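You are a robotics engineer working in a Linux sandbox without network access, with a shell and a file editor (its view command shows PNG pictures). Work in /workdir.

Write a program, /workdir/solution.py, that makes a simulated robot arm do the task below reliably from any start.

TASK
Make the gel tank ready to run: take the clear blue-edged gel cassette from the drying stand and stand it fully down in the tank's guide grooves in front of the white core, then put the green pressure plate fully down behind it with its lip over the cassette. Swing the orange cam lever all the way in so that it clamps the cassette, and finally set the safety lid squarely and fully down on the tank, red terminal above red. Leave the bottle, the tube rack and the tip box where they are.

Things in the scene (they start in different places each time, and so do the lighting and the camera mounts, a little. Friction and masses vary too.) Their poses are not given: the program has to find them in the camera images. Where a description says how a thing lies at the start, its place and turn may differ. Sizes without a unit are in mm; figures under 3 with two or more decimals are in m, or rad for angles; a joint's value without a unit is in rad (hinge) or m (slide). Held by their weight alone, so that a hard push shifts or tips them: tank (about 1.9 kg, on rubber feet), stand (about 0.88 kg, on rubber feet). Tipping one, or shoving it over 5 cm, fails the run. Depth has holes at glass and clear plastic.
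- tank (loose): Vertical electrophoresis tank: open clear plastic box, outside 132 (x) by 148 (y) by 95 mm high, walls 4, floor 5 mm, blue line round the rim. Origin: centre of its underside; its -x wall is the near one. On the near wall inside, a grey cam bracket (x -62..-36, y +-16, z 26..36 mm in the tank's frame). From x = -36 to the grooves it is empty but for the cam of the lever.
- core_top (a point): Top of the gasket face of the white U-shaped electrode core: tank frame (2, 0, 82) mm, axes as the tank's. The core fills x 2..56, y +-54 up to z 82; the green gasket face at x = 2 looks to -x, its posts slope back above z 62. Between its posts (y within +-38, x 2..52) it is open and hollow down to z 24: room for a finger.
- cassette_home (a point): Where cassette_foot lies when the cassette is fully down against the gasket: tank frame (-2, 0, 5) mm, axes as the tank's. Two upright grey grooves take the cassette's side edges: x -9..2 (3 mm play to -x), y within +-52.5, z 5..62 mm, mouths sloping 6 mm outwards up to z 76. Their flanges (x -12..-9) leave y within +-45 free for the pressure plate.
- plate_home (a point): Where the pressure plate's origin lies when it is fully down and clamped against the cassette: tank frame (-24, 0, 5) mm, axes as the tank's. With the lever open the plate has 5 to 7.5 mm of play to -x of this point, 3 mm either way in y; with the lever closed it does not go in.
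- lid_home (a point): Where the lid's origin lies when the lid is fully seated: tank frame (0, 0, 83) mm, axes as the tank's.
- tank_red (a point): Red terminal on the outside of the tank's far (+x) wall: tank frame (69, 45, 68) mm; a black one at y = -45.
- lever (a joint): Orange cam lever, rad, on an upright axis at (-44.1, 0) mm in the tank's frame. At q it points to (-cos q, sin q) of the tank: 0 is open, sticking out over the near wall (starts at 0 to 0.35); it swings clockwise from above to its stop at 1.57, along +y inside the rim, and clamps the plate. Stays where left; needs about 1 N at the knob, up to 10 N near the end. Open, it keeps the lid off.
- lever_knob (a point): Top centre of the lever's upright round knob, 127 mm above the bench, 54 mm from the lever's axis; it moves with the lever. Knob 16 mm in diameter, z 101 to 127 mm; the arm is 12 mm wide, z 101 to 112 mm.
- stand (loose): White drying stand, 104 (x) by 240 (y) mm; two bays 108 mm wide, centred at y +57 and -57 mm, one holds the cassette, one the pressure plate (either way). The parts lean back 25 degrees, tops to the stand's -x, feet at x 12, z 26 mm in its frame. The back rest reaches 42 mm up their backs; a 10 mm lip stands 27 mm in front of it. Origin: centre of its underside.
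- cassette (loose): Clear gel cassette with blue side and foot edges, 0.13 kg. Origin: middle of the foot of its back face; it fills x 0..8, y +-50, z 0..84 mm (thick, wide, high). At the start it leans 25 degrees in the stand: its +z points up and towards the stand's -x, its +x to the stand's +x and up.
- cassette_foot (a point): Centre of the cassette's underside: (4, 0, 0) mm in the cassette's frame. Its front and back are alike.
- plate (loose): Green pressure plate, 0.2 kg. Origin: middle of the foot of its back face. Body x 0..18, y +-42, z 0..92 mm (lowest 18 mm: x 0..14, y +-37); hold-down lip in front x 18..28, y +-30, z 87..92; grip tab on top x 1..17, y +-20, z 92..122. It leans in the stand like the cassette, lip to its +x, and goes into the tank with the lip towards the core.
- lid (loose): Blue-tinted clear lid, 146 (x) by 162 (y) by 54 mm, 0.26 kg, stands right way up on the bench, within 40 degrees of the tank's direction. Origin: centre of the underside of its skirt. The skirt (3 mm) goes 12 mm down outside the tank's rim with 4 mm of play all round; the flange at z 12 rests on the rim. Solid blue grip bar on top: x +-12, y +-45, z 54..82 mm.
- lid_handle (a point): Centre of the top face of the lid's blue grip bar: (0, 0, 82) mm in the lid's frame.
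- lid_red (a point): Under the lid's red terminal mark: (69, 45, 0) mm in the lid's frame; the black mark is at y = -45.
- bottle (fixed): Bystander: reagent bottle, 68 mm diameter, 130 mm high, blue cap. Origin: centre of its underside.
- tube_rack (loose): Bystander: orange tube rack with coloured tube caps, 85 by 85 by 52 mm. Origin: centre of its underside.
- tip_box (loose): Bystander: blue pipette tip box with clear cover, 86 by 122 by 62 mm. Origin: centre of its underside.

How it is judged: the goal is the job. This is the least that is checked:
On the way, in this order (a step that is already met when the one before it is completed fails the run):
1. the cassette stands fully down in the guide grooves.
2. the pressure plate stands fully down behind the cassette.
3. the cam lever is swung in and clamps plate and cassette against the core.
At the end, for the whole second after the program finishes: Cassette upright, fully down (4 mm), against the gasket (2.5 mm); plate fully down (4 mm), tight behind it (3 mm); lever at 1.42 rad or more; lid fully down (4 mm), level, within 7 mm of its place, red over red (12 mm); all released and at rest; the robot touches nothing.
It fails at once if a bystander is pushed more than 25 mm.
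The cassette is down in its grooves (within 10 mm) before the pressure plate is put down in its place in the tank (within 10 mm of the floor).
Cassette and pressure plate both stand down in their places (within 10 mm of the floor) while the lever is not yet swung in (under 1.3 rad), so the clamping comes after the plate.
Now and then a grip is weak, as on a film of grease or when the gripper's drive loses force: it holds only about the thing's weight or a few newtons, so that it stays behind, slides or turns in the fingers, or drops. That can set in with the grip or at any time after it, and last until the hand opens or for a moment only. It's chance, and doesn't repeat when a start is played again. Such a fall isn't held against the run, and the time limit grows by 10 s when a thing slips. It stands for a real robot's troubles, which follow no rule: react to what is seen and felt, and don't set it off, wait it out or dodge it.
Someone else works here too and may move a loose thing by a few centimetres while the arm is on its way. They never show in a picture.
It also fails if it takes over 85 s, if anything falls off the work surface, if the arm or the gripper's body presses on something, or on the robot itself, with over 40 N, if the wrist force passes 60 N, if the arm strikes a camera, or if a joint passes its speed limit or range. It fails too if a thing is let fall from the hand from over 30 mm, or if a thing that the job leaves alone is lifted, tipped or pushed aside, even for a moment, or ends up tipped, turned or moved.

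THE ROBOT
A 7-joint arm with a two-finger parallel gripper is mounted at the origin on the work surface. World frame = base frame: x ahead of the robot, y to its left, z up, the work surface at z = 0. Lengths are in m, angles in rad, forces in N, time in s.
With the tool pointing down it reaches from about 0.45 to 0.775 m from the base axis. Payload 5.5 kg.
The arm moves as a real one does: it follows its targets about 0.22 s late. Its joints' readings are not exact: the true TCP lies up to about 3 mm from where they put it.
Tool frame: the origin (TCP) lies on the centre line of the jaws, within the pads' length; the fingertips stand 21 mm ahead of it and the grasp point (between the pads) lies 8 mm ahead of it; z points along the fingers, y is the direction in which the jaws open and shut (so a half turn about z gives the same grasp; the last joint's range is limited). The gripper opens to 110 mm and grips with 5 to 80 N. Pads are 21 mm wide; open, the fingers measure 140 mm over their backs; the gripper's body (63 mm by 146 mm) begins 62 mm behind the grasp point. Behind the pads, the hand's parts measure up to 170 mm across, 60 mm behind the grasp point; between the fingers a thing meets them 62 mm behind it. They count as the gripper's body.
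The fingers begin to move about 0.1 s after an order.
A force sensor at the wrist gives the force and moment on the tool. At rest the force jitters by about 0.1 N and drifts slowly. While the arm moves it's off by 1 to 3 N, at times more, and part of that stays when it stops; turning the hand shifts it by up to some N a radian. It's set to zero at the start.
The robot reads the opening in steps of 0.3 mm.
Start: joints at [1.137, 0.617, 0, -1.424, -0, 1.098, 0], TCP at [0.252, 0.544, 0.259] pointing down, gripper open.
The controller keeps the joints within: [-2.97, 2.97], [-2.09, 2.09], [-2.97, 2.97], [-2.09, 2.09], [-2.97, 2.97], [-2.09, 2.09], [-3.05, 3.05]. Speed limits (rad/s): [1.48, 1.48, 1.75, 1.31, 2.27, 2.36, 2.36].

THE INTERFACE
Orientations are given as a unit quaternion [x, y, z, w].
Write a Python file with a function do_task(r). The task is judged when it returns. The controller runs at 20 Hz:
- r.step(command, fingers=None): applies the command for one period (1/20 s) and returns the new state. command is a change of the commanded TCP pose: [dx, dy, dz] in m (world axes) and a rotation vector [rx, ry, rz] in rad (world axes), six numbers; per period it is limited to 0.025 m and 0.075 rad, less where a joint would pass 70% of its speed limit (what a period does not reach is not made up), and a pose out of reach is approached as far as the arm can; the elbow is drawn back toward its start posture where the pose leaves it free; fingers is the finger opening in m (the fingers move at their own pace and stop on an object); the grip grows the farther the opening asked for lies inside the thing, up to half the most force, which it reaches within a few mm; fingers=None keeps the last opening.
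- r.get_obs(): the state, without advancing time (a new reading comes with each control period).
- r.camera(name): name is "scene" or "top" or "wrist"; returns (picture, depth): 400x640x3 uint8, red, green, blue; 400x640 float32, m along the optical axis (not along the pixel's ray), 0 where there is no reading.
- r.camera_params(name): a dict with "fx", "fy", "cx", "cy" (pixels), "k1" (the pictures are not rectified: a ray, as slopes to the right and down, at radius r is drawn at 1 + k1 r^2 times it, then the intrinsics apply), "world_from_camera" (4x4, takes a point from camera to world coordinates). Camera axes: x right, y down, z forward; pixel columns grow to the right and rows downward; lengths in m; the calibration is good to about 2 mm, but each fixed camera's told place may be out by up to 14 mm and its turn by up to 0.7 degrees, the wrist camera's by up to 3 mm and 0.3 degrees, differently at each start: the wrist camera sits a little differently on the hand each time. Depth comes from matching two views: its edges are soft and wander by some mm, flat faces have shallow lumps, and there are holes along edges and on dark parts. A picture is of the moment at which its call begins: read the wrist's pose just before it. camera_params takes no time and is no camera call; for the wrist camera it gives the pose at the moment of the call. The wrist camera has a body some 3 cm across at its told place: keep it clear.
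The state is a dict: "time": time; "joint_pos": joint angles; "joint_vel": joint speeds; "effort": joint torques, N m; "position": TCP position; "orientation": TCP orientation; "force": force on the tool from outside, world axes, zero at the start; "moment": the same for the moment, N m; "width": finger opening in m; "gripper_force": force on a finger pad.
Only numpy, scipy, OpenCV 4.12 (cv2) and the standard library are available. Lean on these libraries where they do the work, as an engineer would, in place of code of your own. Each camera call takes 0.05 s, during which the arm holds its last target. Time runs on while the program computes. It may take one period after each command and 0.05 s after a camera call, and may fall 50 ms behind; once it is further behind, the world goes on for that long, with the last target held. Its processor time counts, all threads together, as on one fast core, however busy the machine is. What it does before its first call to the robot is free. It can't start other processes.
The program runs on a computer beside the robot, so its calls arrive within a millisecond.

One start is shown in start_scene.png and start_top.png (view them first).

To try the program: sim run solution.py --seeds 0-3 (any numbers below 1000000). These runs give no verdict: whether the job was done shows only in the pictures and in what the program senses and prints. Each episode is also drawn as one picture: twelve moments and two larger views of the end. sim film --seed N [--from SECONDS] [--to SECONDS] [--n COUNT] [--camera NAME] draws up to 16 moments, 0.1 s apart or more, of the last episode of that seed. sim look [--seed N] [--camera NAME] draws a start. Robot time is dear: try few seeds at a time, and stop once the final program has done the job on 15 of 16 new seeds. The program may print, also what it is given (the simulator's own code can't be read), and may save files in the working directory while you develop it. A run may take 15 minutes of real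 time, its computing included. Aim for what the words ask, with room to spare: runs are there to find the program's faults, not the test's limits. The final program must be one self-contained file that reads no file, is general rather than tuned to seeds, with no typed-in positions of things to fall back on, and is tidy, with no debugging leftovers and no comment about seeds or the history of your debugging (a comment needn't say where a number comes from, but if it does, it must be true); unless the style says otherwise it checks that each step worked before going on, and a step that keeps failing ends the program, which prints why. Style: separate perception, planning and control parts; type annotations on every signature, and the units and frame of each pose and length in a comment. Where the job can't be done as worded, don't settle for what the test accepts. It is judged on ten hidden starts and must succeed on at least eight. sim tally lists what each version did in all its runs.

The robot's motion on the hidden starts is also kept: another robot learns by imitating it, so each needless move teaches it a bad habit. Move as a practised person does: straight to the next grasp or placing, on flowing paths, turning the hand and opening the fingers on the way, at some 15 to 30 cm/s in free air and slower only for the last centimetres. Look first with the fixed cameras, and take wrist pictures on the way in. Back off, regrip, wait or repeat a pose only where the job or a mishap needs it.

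View /workdir/start_scene.png

View /workdir/start_top.png

```bash
cd /workdir; ls -la; sim --help; sim run --help; sim look --help; sim film --help; nproc; python3 -c "import numpy, scipy, cv2, sys; print(numpy.__version__, scipy.__version__, cv2.__version__, sys.version)"
```

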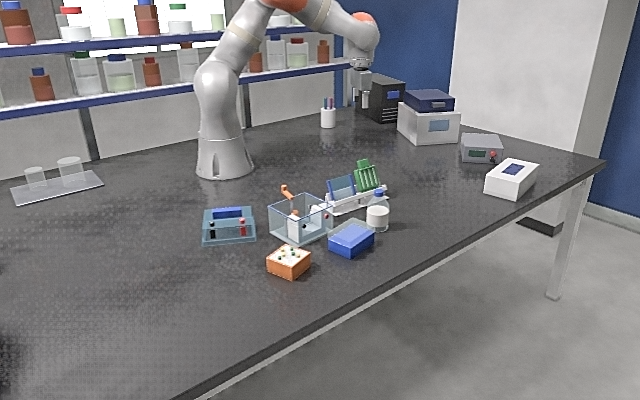

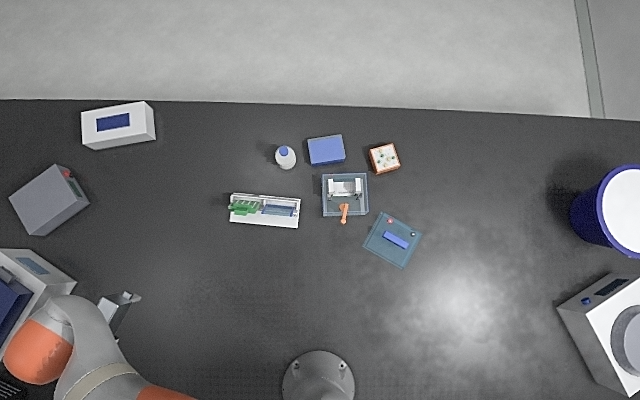

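```text
total 720
drwxr-xr-x  3 agent agent   4096 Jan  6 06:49 .
drwxr-xr-x 23 root  root    4096 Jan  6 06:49 ..
drwxr-xr-x  2 agent agent   4096 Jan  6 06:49 pics
-rw-r--r--  1 agent agent 376829 Jan  1  1970 start_scene.png
-rw-r--r--  1 agent agent 346442 Jan  1  1970 start_top.png
usage: sim [-h] {run,look,film,tally} ...

positional arguments:
  {run,look,film,tally}

options:
  -h, --help            show this help message and exit
usage: sim run [-h] [--seeds SEEDS] [--film] program

positional arguments:
  program

options:
  -h, --help     show this help message and exit
  --seeds SEEDS
  --film
usage: sim look [-h] [--seed SEED] [--camera CAMERA]

options:
  -h, --help       show this help message and exit
  --seed SEED
  --camera CAMERA
usage: sim film [-h] [--seed SEED] [--from START] [--to STOP] [--n N]
                [--camera CAMERA]

options:
  -h, --help       show this help message and exit
  --seed SEED
  --from START
  --to STOP
  --n N
  --camera CAMERA
4
2.3.5 1.16.1 4.12.0 3.13.15 (main, Aug  5 2026, 12:25:43) [GCC 15.3.0]
```

```bash
mkdir -p /workdir/dev /workdir/data; cd /workdir; cat > dev/probe0.py <<'E'
import numpy as np, pickle, time, os
def do_task(r):
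    o=r.get_obs(); print(o)
    d={'obs':o}
    for n in ['scene','top','wrist']:
        p=r.camera_params(n); print(n,p)
        d[n]=(p,)+tuple(r.camera(n))
    k=len([f for f in os.listdir('/workdir/data') if f.startswith('start')])
    pickle.dump(d,open('/workdir/data/start_%d.pkl'%int(time.time()*1000),'wb'))
E
time sim run dev/probe0.py --seeds 0-0; ls data pics; sim tally
```

```text
seed 0: ran (1.45 s)
  peaks (forces smoothed over 0.04 s; joint_speed as a share of its limit): {'wrist_N': 0.03, 'joint_speed': 0.0}
  printed:
    {'time': 0.0, 'joint_pos': array([ 1.13699873e+00,  6.17299512e-01,  2.48190055e-06, -1.42439916e+00,
           -3.83979504e-08,  1.09829465e+00,  2.45239259e-06]), 'joint_vel': array([-0.00152926, -0.00075476, -0.00150435, -0.00011559,  0.00080654,
            0.00289541,  0.00017556]), 'effort': array([-1.20065857e-02, -6.00595881e+01, -4.95279456e-01,  2.47755805e+01,
           -6.29170216e-01, -1.52769523e-02,  1.18076450e-02]), 'position': array([0.25218818, 0.54442105, 0.25851081]), 'orientation': array([-5.38367711e-01,  8.42709658e-01,  4.31105365e-04,  6.73505283e-04]), 'force': array([0., 0., 0.]), 'moment': array([-0.0029029 , -0.0018777 , -0.00436642]), 'gripper_force': 0.0, 'width': 0.110495}
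    scene {'fx': 443.29394972867846, 'fy': 443.29394972867846, 'cx': 323.83698648360064, 'cy': 194.3901024699931, 'k1': -0.015164683897182802, 'world_from_camera': array([[ 0.63120565,  0.33867025, -0.69776922,  1.6110649 ],
           [ 0.77560046, -0.27000357,  0.57056288, -0.79191903],
           [ 0.0048325 , -0.90133264, -0.43310058,  0.72637458],
           [ 0.        ,  0.        ,  0.        ,  1.        ]])}
    top {'fx': 354.6390875874641, 'fy': 354.6390875874641, 'cx': 323.4930348466629, 'cy': 194.53023254747475, 'k1': -0.06254914550527765, 'world_from_camera': array([[-1.30037801e-02, -9.88656409e-01,  1.49630900e-01,
             4.60747509e-01],
           [-9.99914726e-01,  1.26775804e-02, -3.13371131e-03,
             8.15836425e-03],
           [ 1.20120600e-03, -1.49658890e-01, -9.88736959e-01,
             1.23085102e+00],
           [ 0.00000000e+00,  0.00000000e+00,  0.00000000e+00,
             1.00000000e+00]])}
    wrist {'fx': 328.97348481543514, 'fy': 328.97348481543514, 'cx': 320.94347144782074, 'cy': 199.3583674726423, 'k1': -0.04241568782621615, 'world_from_camera': array([[ 0.90708748, -0.4072582 , -0.10645687,  0.25982663],
           [-0.42094077, -0.87694606, -0.23189326,  0.61349371],
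           [ 0.0010835 ,  0.25515951, -0.96689837,  0.3735915 ],
           [ 0.        ,  0.        ,  0.        ,  1.        ]])}
1 run
data:
start_1799218185627.pkl

pics:
version 1, dev/probe0.py: 1 runs, on seeds 0; peak wrist force 0 N, highest fall 0 mm, largest shift of a thing to be left alone 0 mm
The program as it stands hasn't run.

real	0m10.537s
user	0m0.059s
sys	0m0.007s
```

```bash
cd /workdir; time sim run dev/probe0.py --seeds 1-11 | grep -c ran; ls data pics; cat > dev/view0.py <<'E'
import pickle,glob,cv2,numpy as np
fs=sorted(glob.glob('data/start_*'))
T=[];S=[]
for f in fs:
    d=pickle.load(open(f,'rb'))
    T.append(d['top'][1][80:330,170:490]); S.append(cv2.resize(d['scene'][1],(480,300)))
    print(d['top'][0]['world_from_camera'][:3,3],d['scene'][0]['world_from_camera'][:3,3])
cv2.imwrite('pics/tops.png',cv2.resize(np.vstack([np.hstack(T[i:i+4]) for i in range(0,12,4)]),None,fx=1.5,fy=1.5)[...,::-1])
cv2.imwrite('pics/scenes.png',np.vstack([np.hstack(S[i:i+4]) for i in range(0,12,4)])[...,::-1])
E
python3 dev/view0.py
```

```text
11
data:
start_1799218185627.pkl
start_1799218206094.pkl
start_1799218206339.pkl
start_1799218206614.pkl
start_1799218206692.pkl
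start_1799218218269.pkl
start_1799218218554.pkl
start_1799218218629.pkl
start_1799218218796.pkl
start_1799218227357.pkl
start_1799218227408.pkl
start_1799218227603.pkl

pics:
[0.46074751 0.00815836 1.23085102] [ 1.6110649  -0.79191903  0.72637458]
[0.46388865 0.01858003 1.25902852] [ 1.62963655 -0.79295026  0.70606611]
[0.43604391 0.00748639 1.2454508 ] [ 1.62635305 -0.7702922   0.71255528]
[0.45178981 0.03488025 1.25980585] [ 1.62780964 -0.77931627  0.70421209]
[0.43334727 0.02175079 1.24555846] [ 1.61731924 -0.81099601  0.68033832]
[0.47108356 0.0069821  1.24360559] [ 1.61461037 -0.79098017  0.71777875]
[0.4281323  0.00809573 1.23164602] [ 1.60317305 -0.80249511  0.68230647]
[0.44745444 0.03098291 1.23547418] [ 1.62121414 -0.79906683  0.70891995]
[0.46927723 0.02378681 1.24814076] [ 1.64897441 -0.78791591  0.68166024]
[0.47491438 0.00465068 1.25747259] [ 1.61411507 -0.77975888  0.70835328]
[0.4529318  0.02290919 1.25419395] [ 1.61371559 -0.7805464   0.6952974 ]
[0.44010004 0.01083501 1.25938857] [ 1.60434314 -0.773358    0.70531058]

real	0m34.508s
user	0m0.053s
sys	0m0.006s
```

View /workdir/pics/tops.png

View /workdir/pics/scenes.png

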